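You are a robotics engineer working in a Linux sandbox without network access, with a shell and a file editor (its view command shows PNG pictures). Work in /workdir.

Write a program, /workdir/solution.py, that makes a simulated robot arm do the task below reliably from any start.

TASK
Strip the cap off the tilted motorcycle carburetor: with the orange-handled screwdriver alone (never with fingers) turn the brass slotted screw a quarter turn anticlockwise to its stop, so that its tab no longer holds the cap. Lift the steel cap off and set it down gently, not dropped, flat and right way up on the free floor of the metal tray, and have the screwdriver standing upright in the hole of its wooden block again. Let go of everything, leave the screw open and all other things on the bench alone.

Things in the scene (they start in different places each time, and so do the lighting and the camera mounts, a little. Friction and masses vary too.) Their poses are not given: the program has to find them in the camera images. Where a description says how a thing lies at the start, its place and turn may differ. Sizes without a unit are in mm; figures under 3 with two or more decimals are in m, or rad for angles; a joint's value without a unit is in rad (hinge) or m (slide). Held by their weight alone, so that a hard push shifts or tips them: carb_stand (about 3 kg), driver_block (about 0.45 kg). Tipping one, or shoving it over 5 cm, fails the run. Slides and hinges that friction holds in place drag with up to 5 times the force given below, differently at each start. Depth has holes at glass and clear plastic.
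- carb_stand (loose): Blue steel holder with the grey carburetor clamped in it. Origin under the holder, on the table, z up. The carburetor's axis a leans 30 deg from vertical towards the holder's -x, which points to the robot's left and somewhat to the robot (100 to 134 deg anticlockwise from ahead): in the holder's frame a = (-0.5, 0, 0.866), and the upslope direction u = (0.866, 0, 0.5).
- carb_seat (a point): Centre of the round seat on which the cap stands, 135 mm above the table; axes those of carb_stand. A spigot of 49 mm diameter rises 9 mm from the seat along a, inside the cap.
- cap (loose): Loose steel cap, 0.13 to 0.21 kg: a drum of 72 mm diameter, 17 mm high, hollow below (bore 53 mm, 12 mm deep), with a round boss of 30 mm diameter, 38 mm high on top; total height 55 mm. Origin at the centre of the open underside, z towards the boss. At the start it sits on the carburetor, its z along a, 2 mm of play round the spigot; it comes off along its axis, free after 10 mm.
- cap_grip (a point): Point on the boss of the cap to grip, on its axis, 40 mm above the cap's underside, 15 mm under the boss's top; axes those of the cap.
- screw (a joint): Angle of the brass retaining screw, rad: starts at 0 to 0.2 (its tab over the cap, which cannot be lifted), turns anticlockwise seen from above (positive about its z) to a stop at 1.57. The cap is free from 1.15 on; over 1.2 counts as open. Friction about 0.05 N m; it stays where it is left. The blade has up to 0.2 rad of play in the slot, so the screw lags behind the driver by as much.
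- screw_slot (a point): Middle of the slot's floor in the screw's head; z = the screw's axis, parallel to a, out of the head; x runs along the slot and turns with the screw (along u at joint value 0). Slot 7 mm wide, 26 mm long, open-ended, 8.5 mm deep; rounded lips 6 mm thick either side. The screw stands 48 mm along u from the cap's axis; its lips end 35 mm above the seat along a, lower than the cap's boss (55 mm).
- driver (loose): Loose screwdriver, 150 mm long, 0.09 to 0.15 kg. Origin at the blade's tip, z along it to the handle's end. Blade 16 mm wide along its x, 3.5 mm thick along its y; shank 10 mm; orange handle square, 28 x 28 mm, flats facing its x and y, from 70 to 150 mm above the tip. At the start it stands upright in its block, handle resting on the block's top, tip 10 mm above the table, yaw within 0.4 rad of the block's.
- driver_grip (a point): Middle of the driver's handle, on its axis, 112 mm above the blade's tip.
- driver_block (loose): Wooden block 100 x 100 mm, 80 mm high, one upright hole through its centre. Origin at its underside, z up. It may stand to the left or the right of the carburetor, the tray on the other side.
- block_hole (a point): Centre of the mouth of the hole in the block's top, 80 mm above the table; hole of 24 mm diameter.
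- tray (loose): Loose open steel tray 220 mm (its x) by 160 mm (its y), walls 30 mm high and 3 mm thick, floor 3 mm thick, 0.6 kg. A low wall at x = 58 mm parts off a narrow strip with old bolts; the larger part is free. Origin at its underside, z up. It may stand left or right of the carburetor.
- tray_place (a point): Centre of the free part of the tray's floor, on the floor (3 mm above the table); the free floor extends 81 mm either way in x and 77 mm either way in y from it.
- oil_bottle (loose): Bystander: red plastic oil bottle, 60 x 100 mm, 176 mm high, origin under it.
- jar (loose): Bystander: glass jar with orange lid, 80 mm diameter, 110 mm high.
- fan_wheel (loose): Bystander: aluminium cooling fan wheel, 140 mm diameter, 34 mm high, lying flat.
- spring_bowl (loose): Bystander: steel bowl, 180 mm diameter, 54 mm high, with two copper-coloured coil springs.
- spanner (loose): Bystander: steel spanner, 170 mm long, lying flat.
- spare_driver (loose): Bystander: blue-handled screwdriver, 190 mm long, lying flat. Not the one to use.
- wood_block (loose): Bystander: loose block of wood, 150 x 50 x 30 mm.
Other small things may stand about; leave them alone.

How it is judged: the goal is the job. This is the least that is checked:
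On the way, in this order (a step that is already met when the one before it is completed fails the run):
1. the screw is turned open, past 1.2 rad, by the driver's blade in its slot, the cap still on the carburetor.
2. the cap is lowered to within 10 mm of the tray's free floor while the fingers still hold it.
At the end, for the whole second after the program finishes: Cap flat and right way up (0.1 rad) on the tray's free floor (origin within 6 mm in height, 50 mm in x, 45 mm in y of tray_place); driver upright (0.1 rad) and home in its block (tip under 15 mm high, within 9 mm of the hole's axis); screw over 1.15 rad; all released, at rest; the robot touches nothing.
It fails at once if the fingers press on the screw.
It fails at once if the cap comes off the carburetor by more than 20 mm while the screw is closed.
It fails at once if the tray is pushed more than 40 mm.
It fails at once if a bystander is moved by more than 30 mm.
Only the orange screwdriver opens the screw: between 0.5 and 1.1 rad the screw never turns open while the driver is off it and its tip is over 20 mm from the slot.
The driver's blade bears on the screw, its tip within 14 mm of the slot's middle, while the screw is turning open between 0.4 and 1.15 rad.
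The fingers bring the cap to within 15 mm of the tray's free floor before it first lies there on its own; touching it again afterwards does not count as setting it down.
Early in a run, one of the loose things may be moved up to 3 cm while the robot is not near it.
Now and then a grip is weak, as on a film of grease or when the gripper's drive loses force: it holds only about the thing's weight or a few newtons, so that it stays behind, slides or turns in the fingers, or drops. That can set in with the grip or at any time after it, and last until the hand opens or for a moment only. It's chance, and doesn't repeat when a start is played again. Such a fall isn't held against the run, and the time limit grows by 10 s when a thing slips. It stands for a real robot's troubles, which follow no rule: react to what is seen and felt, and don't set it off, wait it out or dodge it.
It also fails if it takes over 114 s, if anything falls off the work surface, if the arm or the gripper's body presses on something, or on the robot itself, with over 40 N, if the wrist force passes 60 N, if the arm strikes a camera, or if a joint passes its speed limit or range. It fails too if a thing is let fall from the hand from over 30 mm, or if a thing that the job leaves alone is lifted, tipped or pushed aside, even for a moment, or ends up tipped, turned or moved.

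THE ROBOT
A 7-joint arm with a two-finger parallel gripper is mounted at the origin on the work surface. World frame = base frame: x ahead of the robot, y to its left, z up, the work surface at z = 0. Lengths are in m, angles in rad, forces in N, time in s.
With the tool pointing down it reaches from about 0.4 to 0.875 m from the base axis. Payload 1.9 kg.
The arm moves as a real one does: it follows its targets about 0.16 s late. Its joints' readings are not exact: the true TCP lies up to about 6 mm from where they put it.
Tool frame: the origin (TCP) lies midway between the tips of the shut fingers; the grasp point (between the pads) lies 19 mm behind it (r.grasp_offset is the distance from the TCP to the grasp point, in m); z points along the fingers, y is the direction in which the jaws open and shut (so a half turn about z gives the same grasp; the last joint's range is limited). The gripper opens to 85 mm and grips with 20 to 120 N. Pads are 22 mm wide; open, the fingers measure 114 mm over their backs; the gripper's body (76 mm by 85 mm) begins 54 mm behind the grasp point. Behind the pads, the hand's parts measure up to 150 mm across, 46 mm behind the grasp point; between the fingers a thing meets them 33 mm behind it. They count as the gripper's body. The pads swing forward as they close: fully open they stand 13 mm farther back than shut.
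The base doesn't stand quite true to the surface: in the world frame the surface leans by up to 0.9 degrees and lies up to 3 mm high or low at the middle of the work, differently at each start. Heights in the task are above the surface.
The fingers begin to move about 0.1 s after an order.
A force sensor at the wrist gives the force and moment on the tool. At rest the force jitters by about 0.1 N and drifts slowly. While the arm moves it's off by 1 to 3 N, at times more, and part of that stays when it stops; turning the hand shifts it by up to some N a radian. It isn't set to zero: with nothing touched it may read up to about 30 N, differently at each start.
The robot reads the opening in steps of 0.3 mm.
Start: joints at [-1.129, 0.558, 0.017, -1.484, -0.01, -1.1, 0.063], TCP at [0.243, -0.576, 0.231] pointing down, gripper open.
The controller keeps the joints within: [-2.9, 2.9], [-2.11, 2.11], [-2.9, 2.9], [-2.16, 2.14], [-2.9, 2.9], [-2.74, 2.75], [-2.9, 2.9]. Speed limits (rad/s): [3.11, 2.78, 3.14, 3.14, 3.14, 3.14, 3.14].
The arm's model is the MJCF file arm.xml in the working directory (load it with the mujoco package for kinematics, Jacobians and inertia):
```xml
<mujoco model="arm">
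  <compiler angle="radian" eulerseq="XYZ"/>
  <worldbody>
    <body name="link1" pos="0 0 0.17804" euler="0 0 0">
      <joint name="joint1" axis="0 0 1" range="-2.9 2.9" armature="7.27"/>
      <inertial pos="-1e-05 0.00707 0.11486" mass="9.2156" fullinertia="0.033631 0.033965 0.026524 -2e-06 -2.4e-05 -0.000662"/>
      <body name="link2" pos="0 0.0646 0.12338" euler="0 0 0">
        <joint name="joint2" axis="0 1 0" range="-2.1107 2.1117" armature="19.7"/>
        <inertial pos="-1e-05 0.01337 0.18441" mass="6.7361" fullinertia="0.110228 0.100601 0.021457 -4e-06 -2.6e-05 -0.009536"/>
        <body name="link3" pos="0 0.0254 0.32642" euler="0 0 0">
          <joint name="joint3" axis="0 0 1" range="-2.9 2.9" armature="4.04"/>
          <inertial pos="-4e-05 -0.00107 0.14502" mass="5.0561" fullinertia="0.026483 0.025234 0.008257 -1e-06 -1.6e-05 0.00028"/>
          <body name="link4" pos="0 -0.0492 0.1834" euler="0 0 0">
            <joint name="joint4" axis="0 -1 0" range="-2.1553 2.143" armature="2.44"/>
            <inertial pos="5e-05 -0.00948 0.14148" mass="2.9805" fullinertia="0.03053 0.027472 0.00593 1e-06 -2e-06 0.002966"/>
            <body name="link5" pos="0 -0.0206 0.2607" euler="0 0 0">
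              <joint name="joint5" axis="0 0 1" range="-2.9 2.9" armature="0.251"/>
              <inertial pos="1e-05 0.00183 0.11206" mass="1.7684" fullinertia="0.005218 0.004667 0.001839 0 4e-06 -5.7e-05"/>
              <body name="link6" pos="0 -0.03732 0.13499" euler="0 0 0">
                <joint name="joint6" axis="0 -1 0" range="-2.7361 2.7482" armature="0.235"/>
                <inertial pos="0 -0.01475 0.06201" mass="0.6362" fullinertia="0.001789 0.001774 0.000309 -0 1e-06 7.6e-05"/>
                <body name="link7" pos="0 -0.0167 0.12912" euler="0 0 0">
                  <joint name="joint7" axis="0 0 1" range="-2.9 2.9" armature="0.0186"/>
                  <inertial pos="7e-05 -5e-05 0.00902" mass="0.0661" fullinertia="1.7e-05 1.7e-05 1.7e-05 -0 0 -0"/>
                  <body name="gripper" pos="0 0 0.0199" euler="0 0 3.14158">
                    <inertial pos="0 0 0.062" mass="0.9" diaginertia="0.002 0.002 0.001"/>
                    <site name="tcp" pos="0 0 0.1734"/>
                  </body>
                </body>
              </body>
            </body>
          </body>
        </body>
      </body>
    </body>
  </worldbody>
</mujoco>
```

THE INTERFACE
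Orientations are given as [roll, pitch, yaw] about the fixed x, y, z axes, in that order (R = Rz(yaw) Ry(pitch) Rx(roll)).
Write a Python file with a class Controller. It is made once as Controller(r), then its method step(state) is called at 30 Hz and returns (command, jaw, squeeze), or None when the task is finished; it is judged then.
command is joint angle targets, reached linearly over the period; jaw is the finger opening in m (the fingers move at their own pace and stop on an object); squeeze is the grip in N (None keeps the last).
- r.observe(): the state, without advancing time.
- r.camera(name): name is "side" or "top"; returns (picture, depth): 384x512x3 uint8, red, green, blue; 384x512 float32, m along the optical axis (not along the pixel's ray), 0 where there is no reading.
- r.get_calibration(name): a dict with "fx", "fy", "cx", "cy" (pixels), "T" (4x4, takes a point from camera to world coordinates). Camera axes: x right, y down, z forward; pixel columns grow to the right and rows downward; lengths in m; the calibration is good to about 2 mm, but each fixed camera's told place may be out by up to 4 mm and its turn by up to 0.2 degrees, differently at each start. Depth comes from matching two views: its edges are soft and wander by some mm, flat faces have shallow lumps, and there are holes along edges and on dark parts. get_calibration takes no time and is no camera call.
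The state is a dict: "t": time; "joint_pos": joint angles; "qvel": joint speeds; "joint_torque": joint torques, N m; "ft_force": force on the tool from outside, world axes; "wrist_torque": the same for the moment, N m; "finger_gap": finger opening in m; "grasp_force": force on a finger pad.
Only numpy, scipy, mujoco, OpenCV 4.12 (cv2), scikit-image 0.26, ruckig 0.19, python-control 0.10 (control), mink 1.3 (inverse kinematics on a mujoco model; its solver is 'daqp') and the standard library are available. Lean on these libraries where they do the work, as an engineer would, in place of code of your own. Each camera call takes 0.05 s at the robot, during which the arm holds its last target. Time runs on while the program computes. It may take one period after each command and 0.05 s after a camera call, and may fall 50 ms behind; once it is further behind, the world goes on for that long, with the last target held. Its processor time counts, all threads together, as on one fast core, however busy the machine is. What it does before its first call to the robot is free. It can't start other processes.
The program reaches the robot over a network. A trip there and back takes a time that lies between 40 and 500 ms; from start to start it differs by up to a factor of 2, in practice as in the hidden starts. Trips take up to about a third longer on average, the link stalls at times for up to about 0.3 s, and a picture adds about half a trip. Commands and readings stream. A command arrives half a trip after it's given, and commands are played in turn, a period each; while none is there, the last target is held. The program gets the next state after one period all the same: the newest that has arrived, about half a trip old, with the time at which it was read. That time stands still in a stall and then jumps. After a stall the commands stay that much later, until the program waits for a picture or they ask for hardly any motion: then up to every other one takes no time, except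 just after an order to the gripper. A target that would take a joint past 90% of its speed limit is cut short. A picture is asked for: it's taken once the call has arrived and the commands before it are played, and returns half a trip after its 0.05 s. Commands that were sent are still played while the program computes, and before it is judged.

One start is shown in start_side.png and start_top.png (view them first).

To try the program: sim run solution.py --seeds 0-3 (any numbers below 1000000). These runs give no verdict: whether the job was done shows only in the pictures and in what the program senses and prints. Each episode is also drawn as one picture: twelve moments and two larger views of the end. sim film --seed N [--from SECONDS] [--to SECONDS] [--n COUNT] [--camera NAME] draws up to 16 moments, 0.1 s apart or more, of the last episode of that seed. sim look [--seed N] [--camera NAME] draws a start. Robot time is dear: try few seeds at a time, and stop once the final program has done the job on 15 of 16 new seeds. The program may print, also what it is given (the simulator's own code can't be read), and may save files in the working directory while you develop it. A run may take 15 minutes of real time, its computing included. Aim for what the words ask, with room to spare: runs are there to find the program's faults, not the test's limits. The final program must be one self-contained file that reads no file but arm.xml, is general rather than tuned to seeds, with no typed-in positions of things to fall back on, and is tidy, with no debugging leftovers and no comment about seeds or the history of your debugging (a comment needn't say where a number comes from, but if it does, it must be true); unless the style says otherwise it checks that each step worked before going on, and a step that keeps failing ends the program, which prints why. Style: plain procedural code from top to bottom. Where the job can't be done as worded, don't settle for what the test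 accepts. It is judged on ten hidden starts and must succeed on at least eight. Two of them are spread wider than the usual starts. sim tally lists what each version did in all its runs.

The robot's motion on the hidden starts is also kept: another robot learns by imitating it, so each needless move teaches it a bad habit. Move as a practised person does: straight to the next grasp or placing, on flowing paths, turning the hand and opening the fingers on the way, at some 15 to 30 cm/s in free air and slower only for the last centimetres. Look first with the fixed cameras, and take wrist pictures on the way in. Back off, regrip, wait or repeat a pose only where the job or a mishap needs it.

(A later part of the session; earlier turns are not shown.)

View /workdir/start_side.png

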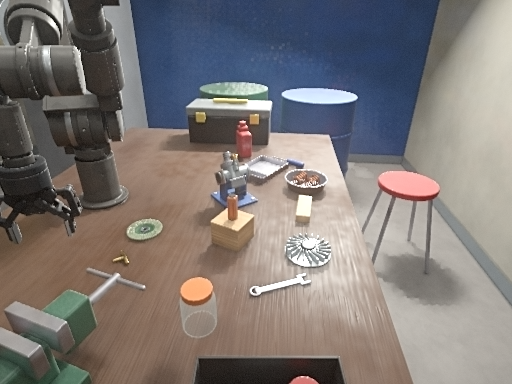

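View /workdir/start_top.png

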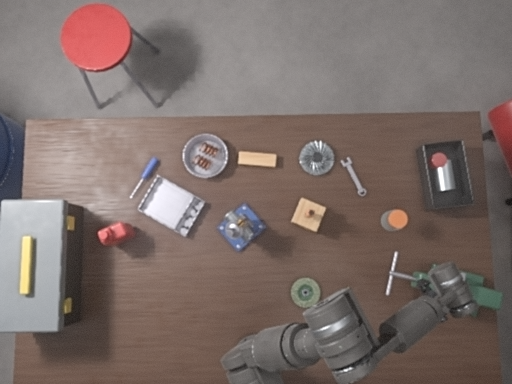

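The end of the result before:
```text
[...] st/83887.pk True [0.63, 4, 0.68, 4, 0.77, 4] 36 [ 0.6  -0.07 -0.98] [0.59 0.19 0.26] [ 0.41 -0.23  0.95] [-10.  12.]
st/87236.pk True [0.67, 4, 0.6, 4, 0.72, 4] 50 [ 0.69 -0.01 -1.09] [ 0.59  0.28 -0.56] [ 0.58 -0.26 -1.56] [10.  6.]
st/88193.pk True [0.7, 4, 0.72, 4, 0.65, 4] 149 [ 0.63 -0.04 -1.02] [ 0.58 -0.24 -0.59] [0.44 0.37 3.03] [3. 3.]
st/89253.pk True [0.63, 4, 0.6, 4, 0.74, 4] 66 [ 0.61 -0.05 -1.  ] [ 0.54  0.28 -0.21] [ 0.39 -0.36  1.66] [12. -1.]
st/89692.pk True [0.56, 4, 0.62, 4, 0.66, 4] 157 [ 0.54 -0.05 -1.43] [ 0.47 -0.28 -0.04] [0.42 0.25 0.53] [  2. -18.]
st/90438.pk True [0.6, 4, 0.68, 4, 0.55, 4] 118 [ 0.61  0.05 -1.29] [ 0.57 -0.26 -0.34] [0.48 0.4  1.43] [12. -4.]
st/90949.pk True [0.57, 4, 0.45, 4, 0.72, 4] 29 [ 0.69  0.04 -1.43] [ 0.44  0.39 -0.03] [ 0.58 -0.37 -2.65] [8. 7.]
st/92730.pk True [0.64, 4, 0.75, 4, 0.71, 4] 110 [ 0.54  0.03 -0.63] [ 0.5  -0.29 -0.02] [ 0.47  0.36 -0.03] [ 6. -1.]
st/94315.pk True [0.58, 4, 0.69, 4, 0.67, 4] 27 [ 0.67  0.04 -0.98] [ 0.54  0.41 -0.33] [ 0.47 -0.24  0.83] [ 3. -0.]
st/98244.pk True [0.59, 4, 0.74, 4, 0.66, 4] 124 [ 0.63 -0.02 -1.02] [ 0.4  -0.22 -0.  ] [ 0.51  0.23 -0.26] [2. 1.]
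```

```bash
cd /workdir && cat > t16.py <<'E'
from t15 import *
def draw(f,sc=2):
    p=load(f); bot.r.q=list(p); ok=survey(); top=V(p[0]); im=cv2.resize(p[0]['im'][...,::-1],None,fx=sc,fy=sc,interpolation=cv2.INTER_CUBIC)
    for pose,s in ((scene.stand,PLATE),(scene.block,BLOCK),(scene.tray,TRAY)):
        if pose is None: continue
        c=np.array([[1,1],[1,-1],[-1,-1],[-1,1]])*np.array(s.size)/2
        u=(px(top,on_table(placed(pose,c),s.height))*sc+(sc-1)/2).astype(np.int32)
        cv2.polylines(im,[u],True,(0,255,0),1); cv2.line(im,tuple(u[0]),tuple(u[1]),(0,0,255),2)
    return im,top
if __name__=='__main__':
    rows=[]
    for f in ('st/72364.pk','st/66342.pk'):
        im,top=draw(f); t=cv2.applyColorMap(np.nan_to_num(np.clip(top.tall/.3,0,1)*255).astype(np.uint8),cv2.COLORMAP_JET); t[np.isnan(top.tall)]=0
        rows.append(np.hstack([im,cv2.resize(t,None,fx=2,fy=2,interpolation=0)])[150:650])
    cv2.imwrite('pics/z0.png',np.vstack(rows))
E
python t16.py
```

View /workdir/pics/z0.png

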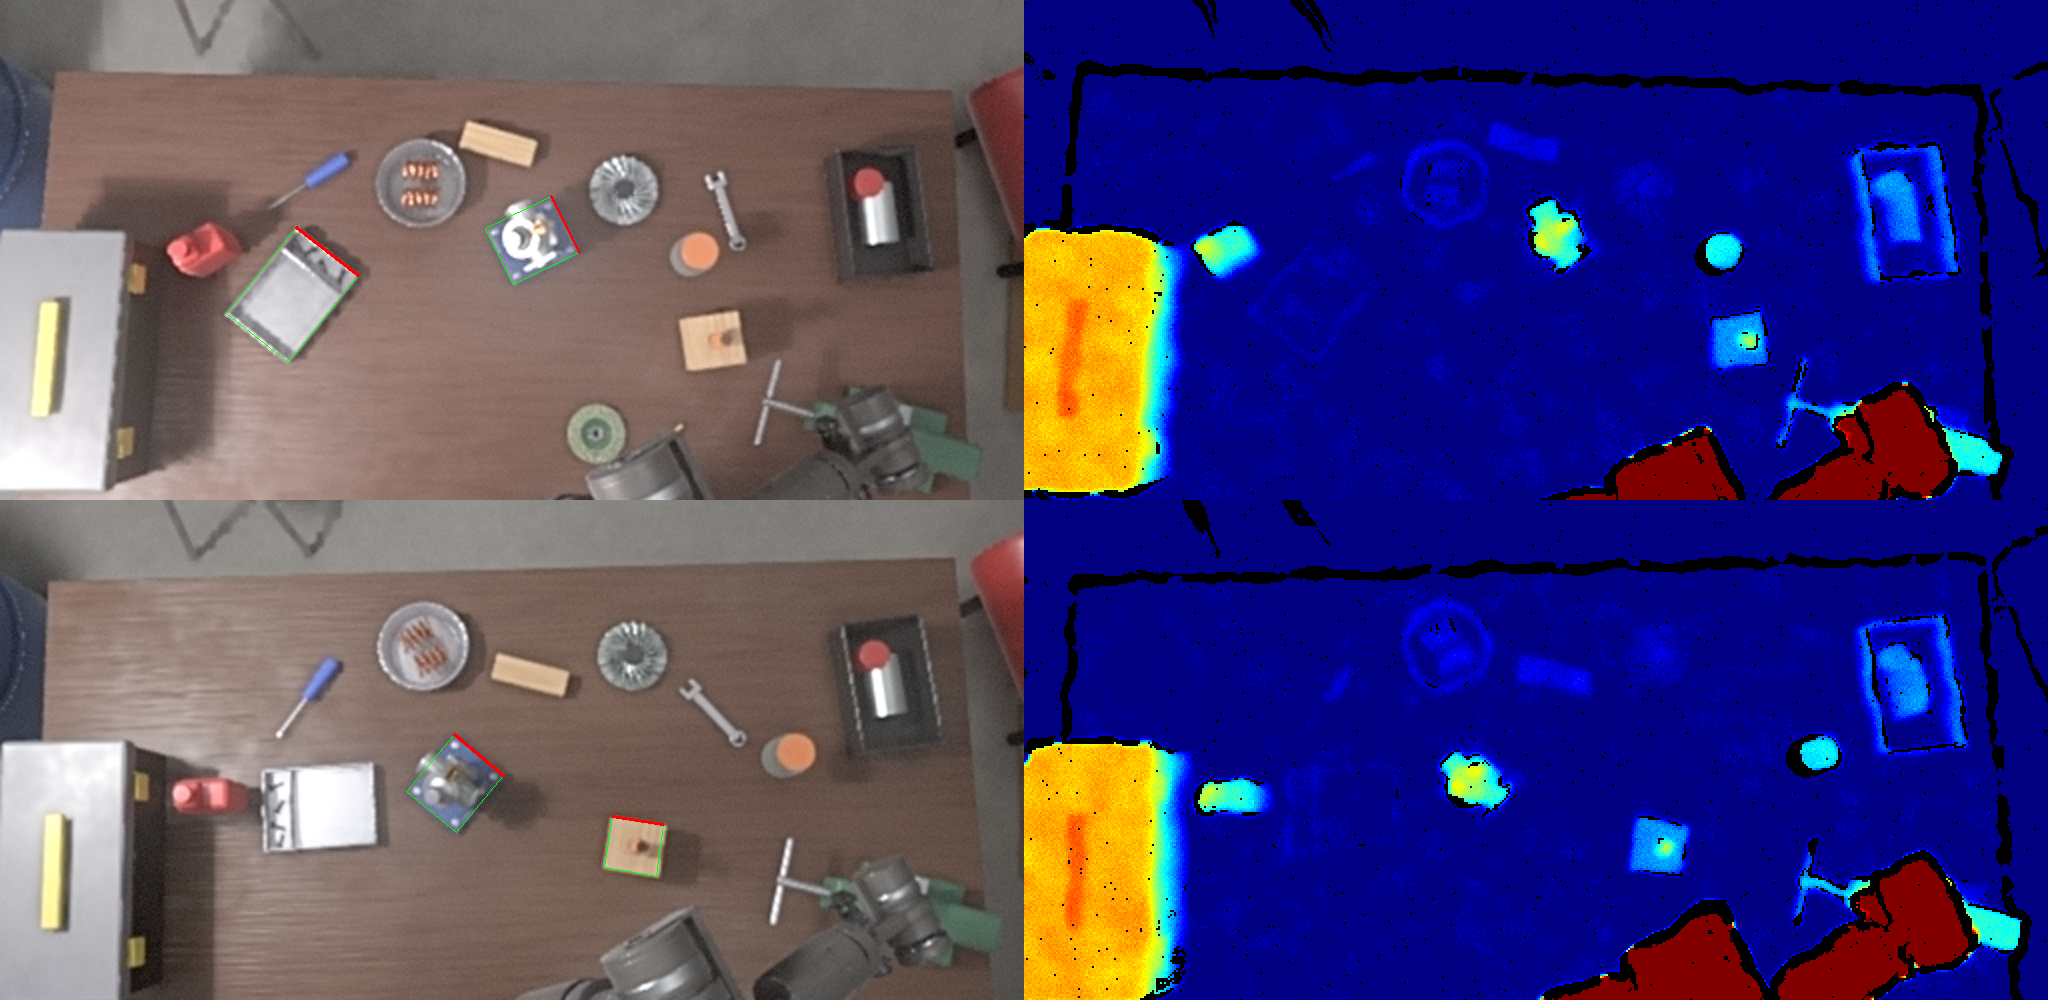

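```bash
cd /workdir && cat > t17.py <<'E'
from t15 import *
rows=[]
for f,s in (('st/72364.pk',BLOCK),('st/66342.pk',TRAY)):
    p=load(f); bot.r.q=list(p); survey(); top=V(p[0]); o1=W.search_outline; K=[]
    def a(*x): r=o1(*x); print(r); K.append(x[2]); return r
    W.search_outline=a; locate(top,s); W.search_outline=o1
    g=lambda x:cv2.resize(cv2.cvtColor((np.clip(x,0,1)*255).astype(np.uint8),cv2.COLOR_GRAY2BGR),None,fx=2,fy=2,interpolation=0)[150:650]
    rows.append(np.hstack([g(K[0]),g((warmth(top)+.1)/.3)]))
cv2.imwrite('pics/z0.png',np.vstack(rows))
E
python t17.py
```

View /workdir/pics/z0.png

```text
(array([ 0.44      , -0.424     ,  0.15707963]), np.float32(0.6989344))
(array([ 0.8       ,  0.148     , -1.55334303]), np.float32(0.3615708))
```

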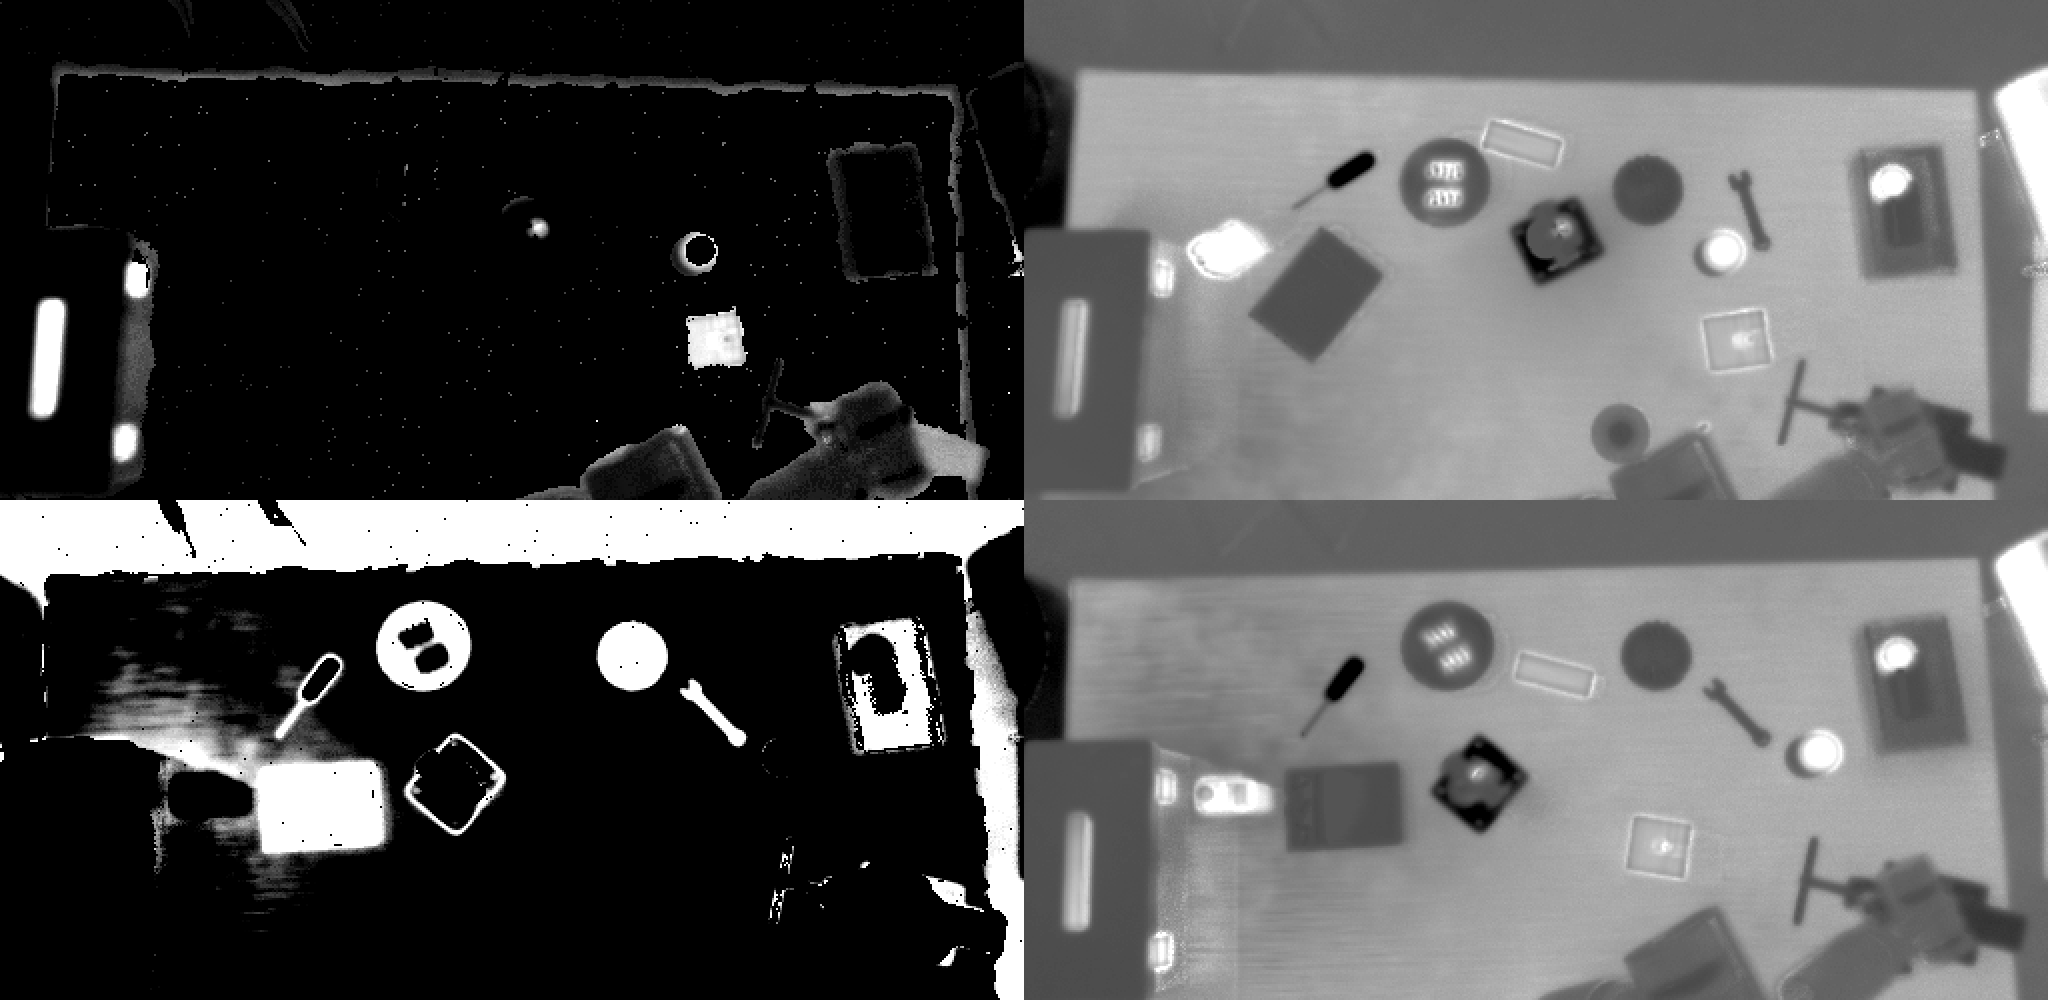

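```bash
cd /workdir && cat > t18.py <<'E'
from t15 import *
ims=[]; st=[]
for f in sorted(glob.glob('st/*.pk')):
    p=load(f); bot.r.q=list(p); ok=survey(); top=V(p[0])
    if scene.tray is None: scene.tray=np.array([.5,.335,1.57])
    if scene.block is None: scene.block=np.array([.44,-.424,.157])
    g=np.stack(np.meshgrid(np.linspace(-.09,.09,9),np.linspace(-.06,.06,7)),-1).reshape(-1,2)
    a=np.linspace(0,6.28,40); r=np.clip(np.c_[np.cos(a),np.sin(a)]*.3,[-.13,-.1],[.13,.1])
    w=warmth(top); st.append([np.median(sample(top,w,on_table(placed(scene.tray,g),.03))),*np.percentile(sample(top,w,on_table(placed(scene.tray,r),.03)),[10,50])])
    if abs(scene.block[1])>.3:
        c=np.array([[1,1],[1,-1],[-1,-1],[-1,1]])*.05; u=px(top,on_table(placed(scene.block,c),.08)); m=u.mean(0).astype(int)
        im=cv2.resize(p[0]['im'][m[1]-28:m[1]+28,m[0]-28:m[0]+28,::-1],None,fx=5,fy=5,interpolation=cv2.INTER_CUBIC)
        cv2.polylines(im,[((u-m+28)*5+2).astype(np.int32)],True,(0,255,0),1); cv2.putText(im,f[3:8],(2,15),0,.5,(0,255,255)); ims.append(im)
print(np.round(np.percentile(st,[0,10,50,90,100],axis=0),3), top.eye)
while len(ims)%7: ims.append(0*im)
cv2.imwrite('pics/z0.png',np.vstack([np.hstack(ims[i:i+7]) for i in range(0,len(ims),7)]))
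E
python t18.py
```

View /workdir/pics/z0.png

```text
[[-0.019  0.003  0.052]
 [-0.015  0.053  0.083]
 [-0.008  0.085  0.102]
 [ 0.     0.107  0.125]
 [ 0.005  0.123  0.138]] [ 0.40982443 -0.06722464  1.82336223]
```

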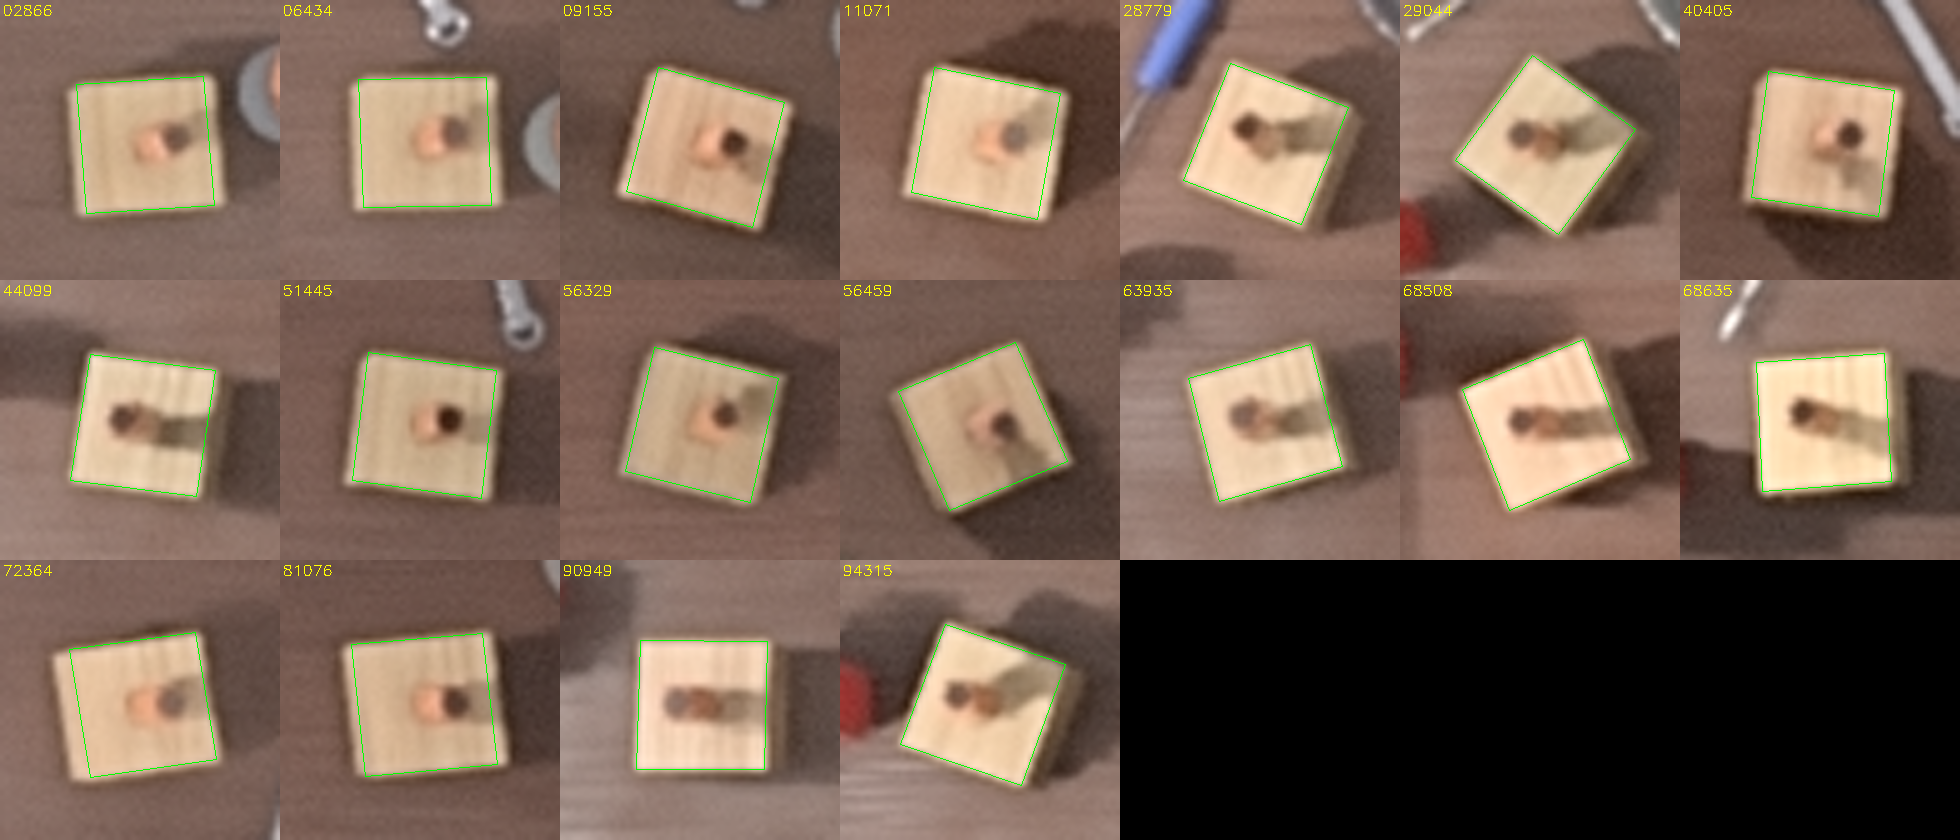

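```bash
cd /workdir && python - <<'E'
from ed import *
rep('''PLATE = SimpleNamespace(size=(0.150, 0.130), height=0.010, top=0.21)
BLOCK = SimpleNamespace(size=(0.100, 0.100), height=0.080, top=0.18)
TRAY = SimpleNamespace(size=(0.220, 0.160), height=0.030, top=0.07)''','''PLATE = SimpleNamespace(size=(0.150, 0.130), height=0.010, top=0.21, flank=0.0)
BLOCK = SimpleNamespace(size=(0.100, 0.100), height=0.080, top=0.18, flank=0.080)
TRAY = SimpleNamespace(size=(0.220, 0.160), height=0.030, top=0.07, flank=0.0)''')
between("    steps = np.arange(-0.012, 0.0121, 0.0005)","def locate(",'''    steps = np.arange(-0.012, 0.0121, 0.0005)[:, None]
    seen = sample(view, hidden(view, shape), on_table(placed(pose, points), shape.height)) < 0.5
    if seen.sum() < 14:
        return pose, 0
    # A lit flank that faces the camera looks like more of the top, so there the edge may lie farther out.
    facing = (((view.eye[:2] - pose[:2]) @ turn(UP, pose[2])[:2, :2] - points) * normals).sum(1)
    flank = shape.flank * np.maximum(facing, 0) / view.eye[2]
    for _ in range(2):
        probes = points[:, None] + (steps + flank[:, None, None] / 2) * normals[:, None]
        inside, outside = (sample(view, image, on_table(placed(pose, probes + step * normals[:, None]), shape.height))
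                           for step in (-0.003, 0.003))
        strength = (inside - outside).max(1)
        weight = np.clip(inside - outside - 0.7 * strength[:, None], 0, None)[..., None] + 1e-9
        edges = placed(pose, (probes * weight).sum(1) / weight.sum(1))
        good = seen & (strength > 0.5 * np.percentile(strength[seen], 70))

        def misfit(p):  # p[3] allows for blur, which swells the outline
            beyond = (((edges - p[:2]) @ turn(UP, p[2])[:2, :2] - points) * normals).sum(1) - p[3]
            return beyond - np.clip(np.median(beyond.reshape(4, -1), 1).repeat(14), 0, flank)

        fit = least_squares(lambda p: np.r_[misfit(p)[good], 0.2 * (p[3] - 0.003)], [*pose, 0.003],
                            loss="soft_l1", f_scale=0.0007)
        pose = fit.x[:3]
    view.blur = fit.x[3]  #DBG
    fits = good & (abs(misfit(fit.x)) < 0.003)
    return pose, int((fits.reshape(4, -1).sum(1) >= 4).sum())


''')
rep("np.clip((0.06 - abs(edge)) / 0.03, 0, 1)","np.clip((0.045 - abs(edge - 0.008)) / 0.02, 0, 1)")
save()
E
cat > t19.py <<'E'
from t15 import *
import solution as S
R=[]
for f in sorted(glob.glob('st/*.pk')):
    p=load(f); bot.r.q=list(p); ok=survey(); top=V(p[0]); S.scene.slope,S.scene.up=scene.slope,scene.up
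    new=locate(top,BLOCK); b=top.blur; old=S.locate(top,S.BLOCK)
    fl=BLOCK.flank; BLOCK.flank=0; locate(top,BLOCK); b0=top.blur; BLOCK.flank=fl
    R.append((new[1],b*1000,b0*1000,*((new-old)*1000 if old is not None else [0,0,0]),*(scene.handle_seen-new[:2]-.047*scene.up[:2])*1000))
np.set_printoptions(suppress=True); print(np.round(sorted(R),2))
E
python t19.py; python t15.py | cut -c1-60
```

```text
[[ -0.43   1.22   4.68   0.     0.     0.     0.55   4.53]
 [ -0.4    1.09   4.14   0.24  -6.24  -1.63   1.74   6.5 ]
 [ -0.39   1.24   4.08  -0.04  -5.85   0.64  -2.13  -0.32]
 [ -0.39   0.88   4.01   0.65  -6.51   9.72  -3.81   0.93]
 [ -0.38   2.66   4.71  -0.81  -4.12   1.76  -3.92   8.76]
 [ -0.38   1.23   3.89  -1.2   -5.12  -3.02   4.34   1.14]
 [ -0.36   2.     4.27  -0.69  -4.55   9.91  -0.99   1.41]
 [ -0.33   3.     4.16  -0.17  -2.05   4.55  -2.32   4.57]
 [ -0.32   1.74   2.4    0.39  -1.22  -7.2    4.69  -8.42]
 [ -0.32   1.23   3.25  -0.52  -4.11   1.57   1.87   1.67]
 [ -0.3    1.32   3.59  -0.15  -4.67   0.23   5.98   3.44]
 [ -0.28   1.45   3.05  -0.28  -3.64  31.6    1.8  -14.05]
 [ -0.28   1.41   3.45  -0.01  -4.23   0.94  -0.77  -7.16]
 [ -0.26   3.     4.06   1.02  -1.22  -0.72  11.11  -2.5 ]
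 [ -0.25   1.49   2.89  -0.56  -2.86  -0.61   5.87   3.63]
 [ -0.25   1.28   2.93  -0.6   -3.25   0.76   3.68   5.74]
 [ -0.24   1.61   1.61   0.    -0.     0.02   3.76   3.65]
 [ -0.24   1.87   3.3   -0.72  -2.59  -0.17   7.81  -3.22]
 [ -0.24   1.77   3.74   1.48  -3.77  -3.36   3.32  15.91]
 [ -0.22   1.55   2.69  -0.    -2.25  -0.05   1.92   3.78]
 [ -0.21   1.29   2.3   -0.27  -2.24   0.78  -6.26   4.62]
 [  0.18   1.14   1.33   0.26   0.3    0.53   3.27   9.25]
 [  0.19   1.9    2.21  -0.13   0.59  -0.28  -9.15  11.29]
 [  0.21   1.32   1.53   0.12   0.42   0.37   0.14  -5.52]
 [  0.22   1.38   1.69   0.19   0.58   0.64 -13.73   4.01]
 [  0.22   1.09   1.47   0.08   0.78   0.43  -6.79  -1.28]
 [  0.22   1.33   1.47   0.01   0.33   0.56  -2.53   2.55]
 [  0.26   1.11   1.28   0.17   0.3    0.71   5.35  12.71]
 [  0.26   1.18   1.29  -0.09   0.2    0.2    7.18   0.57]
 [  0.28   1.07   1.46   0.17   0.76  -0.66  11.77  -1.82]
 [  0.28   0.95   1.01   0.06   0.1   -0.25   9.94   6.07]
 [  0.29   1.49   1.49  -0.    -0.01   0.54   5.54   1.94]
 [  0.29   1.68   1.82  -0.16   0.2    1.02  -0.57   9.99]
 [  0.31   1.19   1.31  -0.08   0.24   2.13  -0.5  -12.23]
 [  0.32   1.65   1.72   0.13  -0.06   3.3   -4.28   1.07]
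 [  0.33   1.82   1.86   0.13  -0.11   0.12  -6.88  -6.88]
 [  0.33   0.98   1.23   0.06   0.53   0.61  -9.66   6.93]
 [  0.36   1.46   1.72   0.46   0.21  -1.02  -5.33   3.82]
 [  0.37   1.56   1.64  -0.16   0.08  -0.25   2.85   9.82]
 [  0.39   0.86   1.04   0.     0.37   0.12   7.97   6.46]
 [  0.41   1.27   1.66   0.3    0.81  -4.69   2.26  -0.93]]
st/02866.pk True [0.54, 4, 0.79, 4, 0.8, 4] 133 [ 0.56  0.  
st/06434.pk True [0.49, 4, 0.72, 4, 0.74, 4] 136 [ 0.54  0.0
st/09155.pk True [0.55, 4, 0.63, 4, 0.85, 4] 180 [ 0.55 -0.0
st/11071.pk True [0.56, 4, 0.76, 4, 0.84, 4] 162 [ 0.62 -0.0
st/13542.pk True [0.56, 4, 0.66, 4, 0.76, 4] 57 [ 0.55 -0.03
st/13579.pk True [0.65, 4, 0.8, 4, 0.79, 4] 139 [ 0.71  0.04
st/23259.pk True [0.65, 4, 0.67, 4, 0.86, 4] 38 [ 0.65 -0.07
st/24254.pk True [0.62, 4, 0.74, 4, 0.62, 4] 93 [ 0.51  0.05
st/27491.pk True [0.63, 4, 0.77, 4, 0.82, 4] 62 [ 0.69 -0.04
st/28779.pk True [0.51, 4, 0.62, 4, 0.84, 4] 42 [ 0.62 -0.06
st/28827.pk True [0.57, 4, 0.6, 4, 0.83, 4] 33 [ 0.61 -0.05 
st/29044.pk True [0.62, 4, 0.61, 4, 0.78, 4] 29 [ 0.62 -0.11
st/40405.pk True [0.65, 4, 0.69, 4, 0.81, 4] 140 [ 0.62  0.0
st/44099.pk True [0.55, 4, 0.63, 4, 0.75, 4] 26 [ 0.56 -0.03
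st/49724.pk True [0.54, 4, 0.71, 4, 0.86, 4] 90 [ 0.56 -0.04
st/49732.pk True [0.58, 4, 0.66, 4, 0.79, 4] 111 [ 0.57 -0.0
st/51445.pk True [0.6, 4, 0.77, 4, 0.78, 3] 154 [ 0.67 -0.  
st/53893.pk True [0.64, 4, 0.72, 4, 0.85, 4] 47 [ 0.59  0.08
st/56329.pk True [0.5, 4, 0.7, 4, 0.8, 4] 142 [ 0.5   0.08 -
st/56459.pk True [0.64, 4, 0.71, 4, 0.79, 4] 149 [ 0.55 -0.0
st/58829.pk True [0.61, 4, 0.65, 4, 0.79, 4] 50 [ 0.69  0.05
st/60193.pk True [0.59, 4, 0.78, 4, 0.79, 4] 100 [ 0.7   0.0
st/63935.pk True [0.65, 4, 0.67, 4, 0.79, 4] 47 [ 0.56  0.01
st/66342.pk True [0.59, 4, 0.76, 4, 0.53, 4] 105 [ 0.53  0.1
st/68508.pk True [0.54, 4, 0.64, 4, 0.85, 4] 27 [ 0.6  -0.01
st/68635.pk True [0.55, 4, 0.79, 4, 0.83, 4] 37 [ 0.61  0.11
st/71338.pk True [0.65, 4, 0.59, 4, 0.78, 4] 64 [ 0.7   0.08
st/72364.pk True [0.53, 4, 0.7, 4, 0.74, 4] 181 [ 0.64 -0.07
st/76562.pk True [0.54, 4, 0.71, 4, 0.88, 4] 51 [ 0.55  0.14
st/76655.pk True [0.62, 4, 0.72, 4, 0.83, 4] 47 [ 0.63 -0.12
st/81076.pk True [0.63, 4, 0.69, 4, 0.78, 4] 142 [ 0.55  0.0
st/83887.pk True [0.63, 4, 0.68, 4, 0.85, 4] 36 [ 0.6  -0.07
st/87236.pk True [0.67, 4, 0.6, 4, 0.82, 4] 50 [ 0.69 -0.01 
st/88193.pk True [0.7, 4, 0.72, 4, 0.77, 4] 149 [ 0.63 -0.04
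st/89253.pk True [0.63, 4, 0.6, 4, 0.82, 4] 66 [ 0.61 -0.05 
st/89692.pk True [0.56, 4, 0.62, 4, 0.78, 4] 157 [ 0.54 -0.0
st/90438.pk True [0.6, 4, 0.68, 4, 0.69, 4] 118 [ 0.61  0.05
st/90949.pk True [0.57, 4, 0.45, 4, 0.85, 4] 29 [ 0.69  0.04
st/92730.pk True [0.64, 4, 0.75, 4, 0.82, 4] 110 [ 0.54  0.0
st/94315.pk True [0.58, 4, 0.69, 4, 0.8, 4] 27 [ 0.67  0.04 
st/98244.pk True [0.59, 4, 0.74, 4, 0.76, 4] 122 [ 0.63 -0.0
```

```bash
cd /workdir && python - <<'E'
from ed import *
rep("top=0.21, flank=0.0)","top=0.21, flank=0.0, blur=0.003)")
rep("top=0.18, flank=0.080)","top=0.18, flank=0.080, blur=0.0013)")
rep("top=0.07, flank=0.0)","top=0.07, flank=0.0, blur=0.003)")
rep("0.2 * (p[3] - 0.003)], [*pose, 0.003],","0.2 * (p[3] - shape.blur)], [*pose, shape.blur],")
rep("    view.blur = fit.x[3]  #DBG\n","")
save()
E
cat > t20.py <<'E'
from t16 import *
ims=[]
for f in sorted(glob.glob('st/*.pk')):
    im,top=draw(f); u=(px(top,np.array([.55,0,0]))*2).astype(int); c=im[u[1]-130:u[1]+130,u[0]-290:u[0]+290]; c=cv2.resize(c,(400,180),interpolation=cv2.INTER_AREA)
    cv2.putText(c,f[3:8],(2,15),0,.5,(0,255,255)); ims.append(c)
    wood=shading(top,scene.block,.08,*[np.arange(-.04,.041,.002)]*2); a,b=(np.percentile(abs(c),40) for c in np.gradient(wood))
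    e=[abs(np.diff(shading(top,scene.tray,.003,end*np.linspace(.068,.098,12),np.linspace(-.06,.06,40)))).mean() for end in (1,-1)]
    print(f[3:8],round(b/a,1),round(e[0]/e[1],1),end=' | ')
while len(ims)%5: ims.append(0*ims[0])
cv2.imwrite('pics/z0.png',np.vstack([np.hstack(ims[i:i+5]) for i in range(0,len(ims),5)]))
E
python t20.py
```

View /workdir/pics/z0.png

```text
02866 1.3 3.8 | 06434 1.6 3.3 | 09155 1.6 4.8 | 11071 1.6 8.4 | 13542 1.5 6.8 | 13579 1.4 3.8 | 23259 1.3 5.3 | 24254 1.7 8.1 | 27491 1.5 7.4 | 28779 1.7 8.2 | 28827 1.3 10.3 | 29044 1.1 5.1 | 40405 1.7 6.0 | 44099 1.6 4.4 | 49724 1.3 3.5 | 49732 1.5 5.3 | 51445 1.7 13.2 | 53893 1.4 5.5 | 56329 1.7 10.3 | 56459 1.7 6.6 | 58829 1.4 11.3 | 60193 1.2 18.0 | 63935 1.4 11.8 | 66342 1.7 16.4 | 68508 1.6 6.0 | 68635 1.3 16.9 | 71338 1.3 5.1 | 72364 1.4 6.2 | 76562 1.8 4.4 | 76655 1.2 7.9 | 81076 2.0 11.0 | 83887 1.5 13.3 | 87236 1.2 6.1 | 88193 1.3 13.0 | 89253 1.6 12.3 | 89692 1.7 6.1 | 90438 1.4 10.4 | 90949 1.4 4.2 | 92730 1.5 3.5 | 94315 1.4 5.0 | 98244 1.2 9.5 |
```

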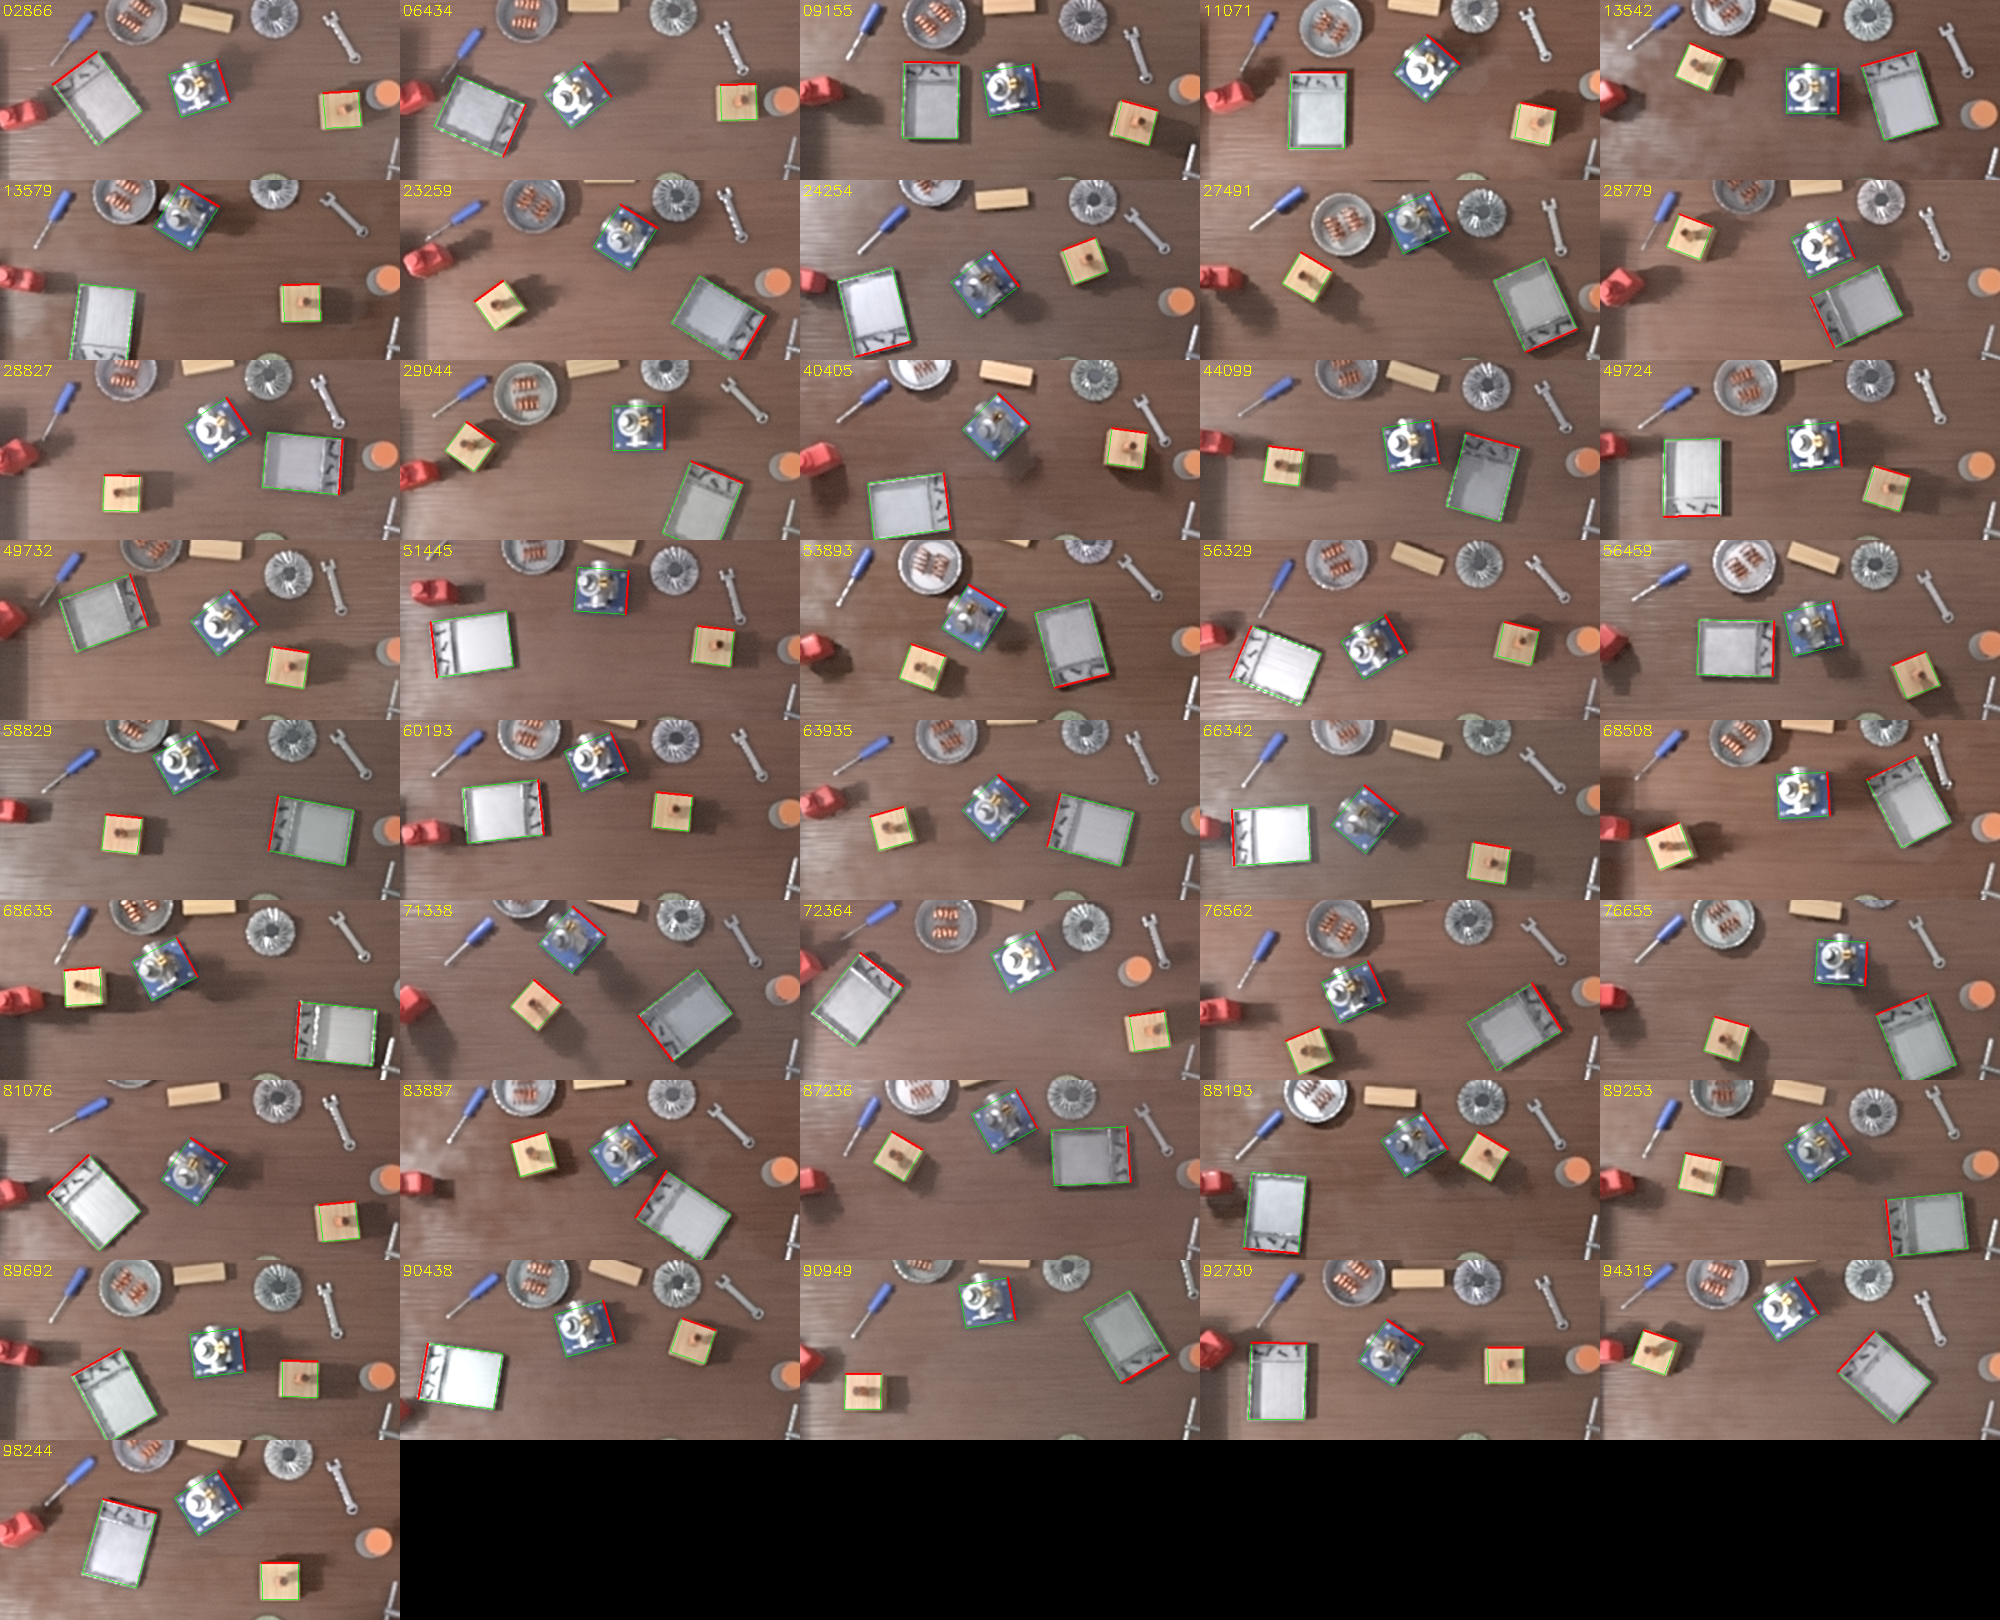

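```bash
cd /workdir && python - <<'E'
s=open('t13.py').read()
s=s.replace("from off import *","from t15 import *\nLAY=[]\nfor f in sorted(glob.glob('st/*.pk')):\n    p=load(f); bot.r.q=list(p); survey(); LAY.append((scene.stand,scene.block,scene.tray))")
s=s.replace("range(500)","range(41)").replace("    bot.q=np.array([-1.129","    scene.stand,scene.block,scene.tray=LAY[k]\n    bot.q=np.array([-1.129").replace("max()>.8","max()>.65")
open('t21.py','w').write(s)
E
python t21.py; python - <<'E'
from off import *
import solution as S
for n in '47743 40619 46842 86924 59091 37123 98363 59952 38287 54711 39559 06071'.split():
    L=setup(n); S.scene.slope,S.scene.up=scene.slope,scene.up; o=[]
    for p in L['pics'][2:]:
        if p['name']=='top':
            v=V(p); r=locate(v,BLOCK,scene.block); t=locate(v,TRAY,scene.tray); ro=S.locate(v,S.BLOCK,scene.block)
            o.append((None if r is None else np.round((r-scene.block)[:2]*1000,1).tolist(), ro is not None, None if t is None else np.round((t-scene.tray)[:2]*1000).tolist()))
    print(n,round(scene.block[1],2),o)
E
```

```text
[[0.55 3.1  4.2  2.93 3.67 3.3  2.8  1.95]
 [0.59 4.9  4.47 2.93 3.93 4.2  3.27 2.24]
 [0.6  5.   4.59 2.93 4.39 4.29 3.42 2.48]
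 [0.63 5.17 4.73 2.93 5.87 4.3  3.77 2.66]]
47743 -0.24 [([-0.4, 0.2], True, [3.0, 1.0]), ([-0.5, 0.2], True, [3.0, 1.0]), (None, False, [-0.0, 1.0]), ([0.8, 0.8], True, [1.0, -2.0])]
40619 -0.29 [([-4.4, 0.1], True, [-1.0, -1.0]), (None, False, [0.0, 0.0]), ([-4.2, 0.0], True, [-1.0, -1.0])]
46842 -0.22 [([0.1, -0.2], True, [-0.0, 0.0]), (None, False, [0.0, -0.0]), ([0.6, -1.1], True, [-0.0, 0.0])]
86924 -0.28 [([-0.1, 0.2], True, [-0.0, -0.0]), (None, False, [-0.0, 0.0]), ([-0.6, -0.2], True, [-1.0, -0.0]), (None, False, [-0.0, -0.0]), ([-0.7, 0.4], True, [-1.0, -1.0])]
59091 -0.22 [([0.0, -0.1], True, None), (None, False, [0.0, -0.0]), ([0.4, -1.2], True, None), (None, False, [0.0, -0.0]), ([1.1, -1.2], True, [1.0, -2.0])]
37123 0.31 [(None, False, [0.0, 0.0]), ([0.0, -1.2], True, [-0.0, 0.0]), ([-0.0, 0.0], True, [-0.0, 1.0])]
98363 -0.37 [([-0.1, -0.1], True, None), (None, False, [-0.0, 0.0]), ([0.1, 0.1], True, [0.0, 0.0])]
59952 -0.34 [([-0.1, -0.1], True, None), (None, False, [0.0, -0.0]), ([0.0, 0.0], True, None)]
38287 0.3 [([0.6, 7.3], True, [0.0, 1.0]), (None, False, [-0.0, 0.0]), ([-2.4, 5.9], True, [0.0, 1.0]), ([-2.8, -1.0], True, [-0.0, 0.0])]
54711 0.27 [([-0.1, -0.2], True, [-0.0, -0.0]), ([-0.0, 0.1], True, [0.0, -0.0]), ([0.3, 0.4], True, [0.0, -0.0]), ([-0.0, -0.0], True, None)]
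39559 -0.21 [([0.1, 0.1], True, [-1.0, -0.0]), (None, False, [-0.0, -0.0]), ([0.3, -0.4], True, None)]
06071 0.34 [(None, False, [-0.0, 0.0]), ([0.1, 0.1], True, [0.0, 0.0]), ([-0.0, 0.1], True, None)]
```

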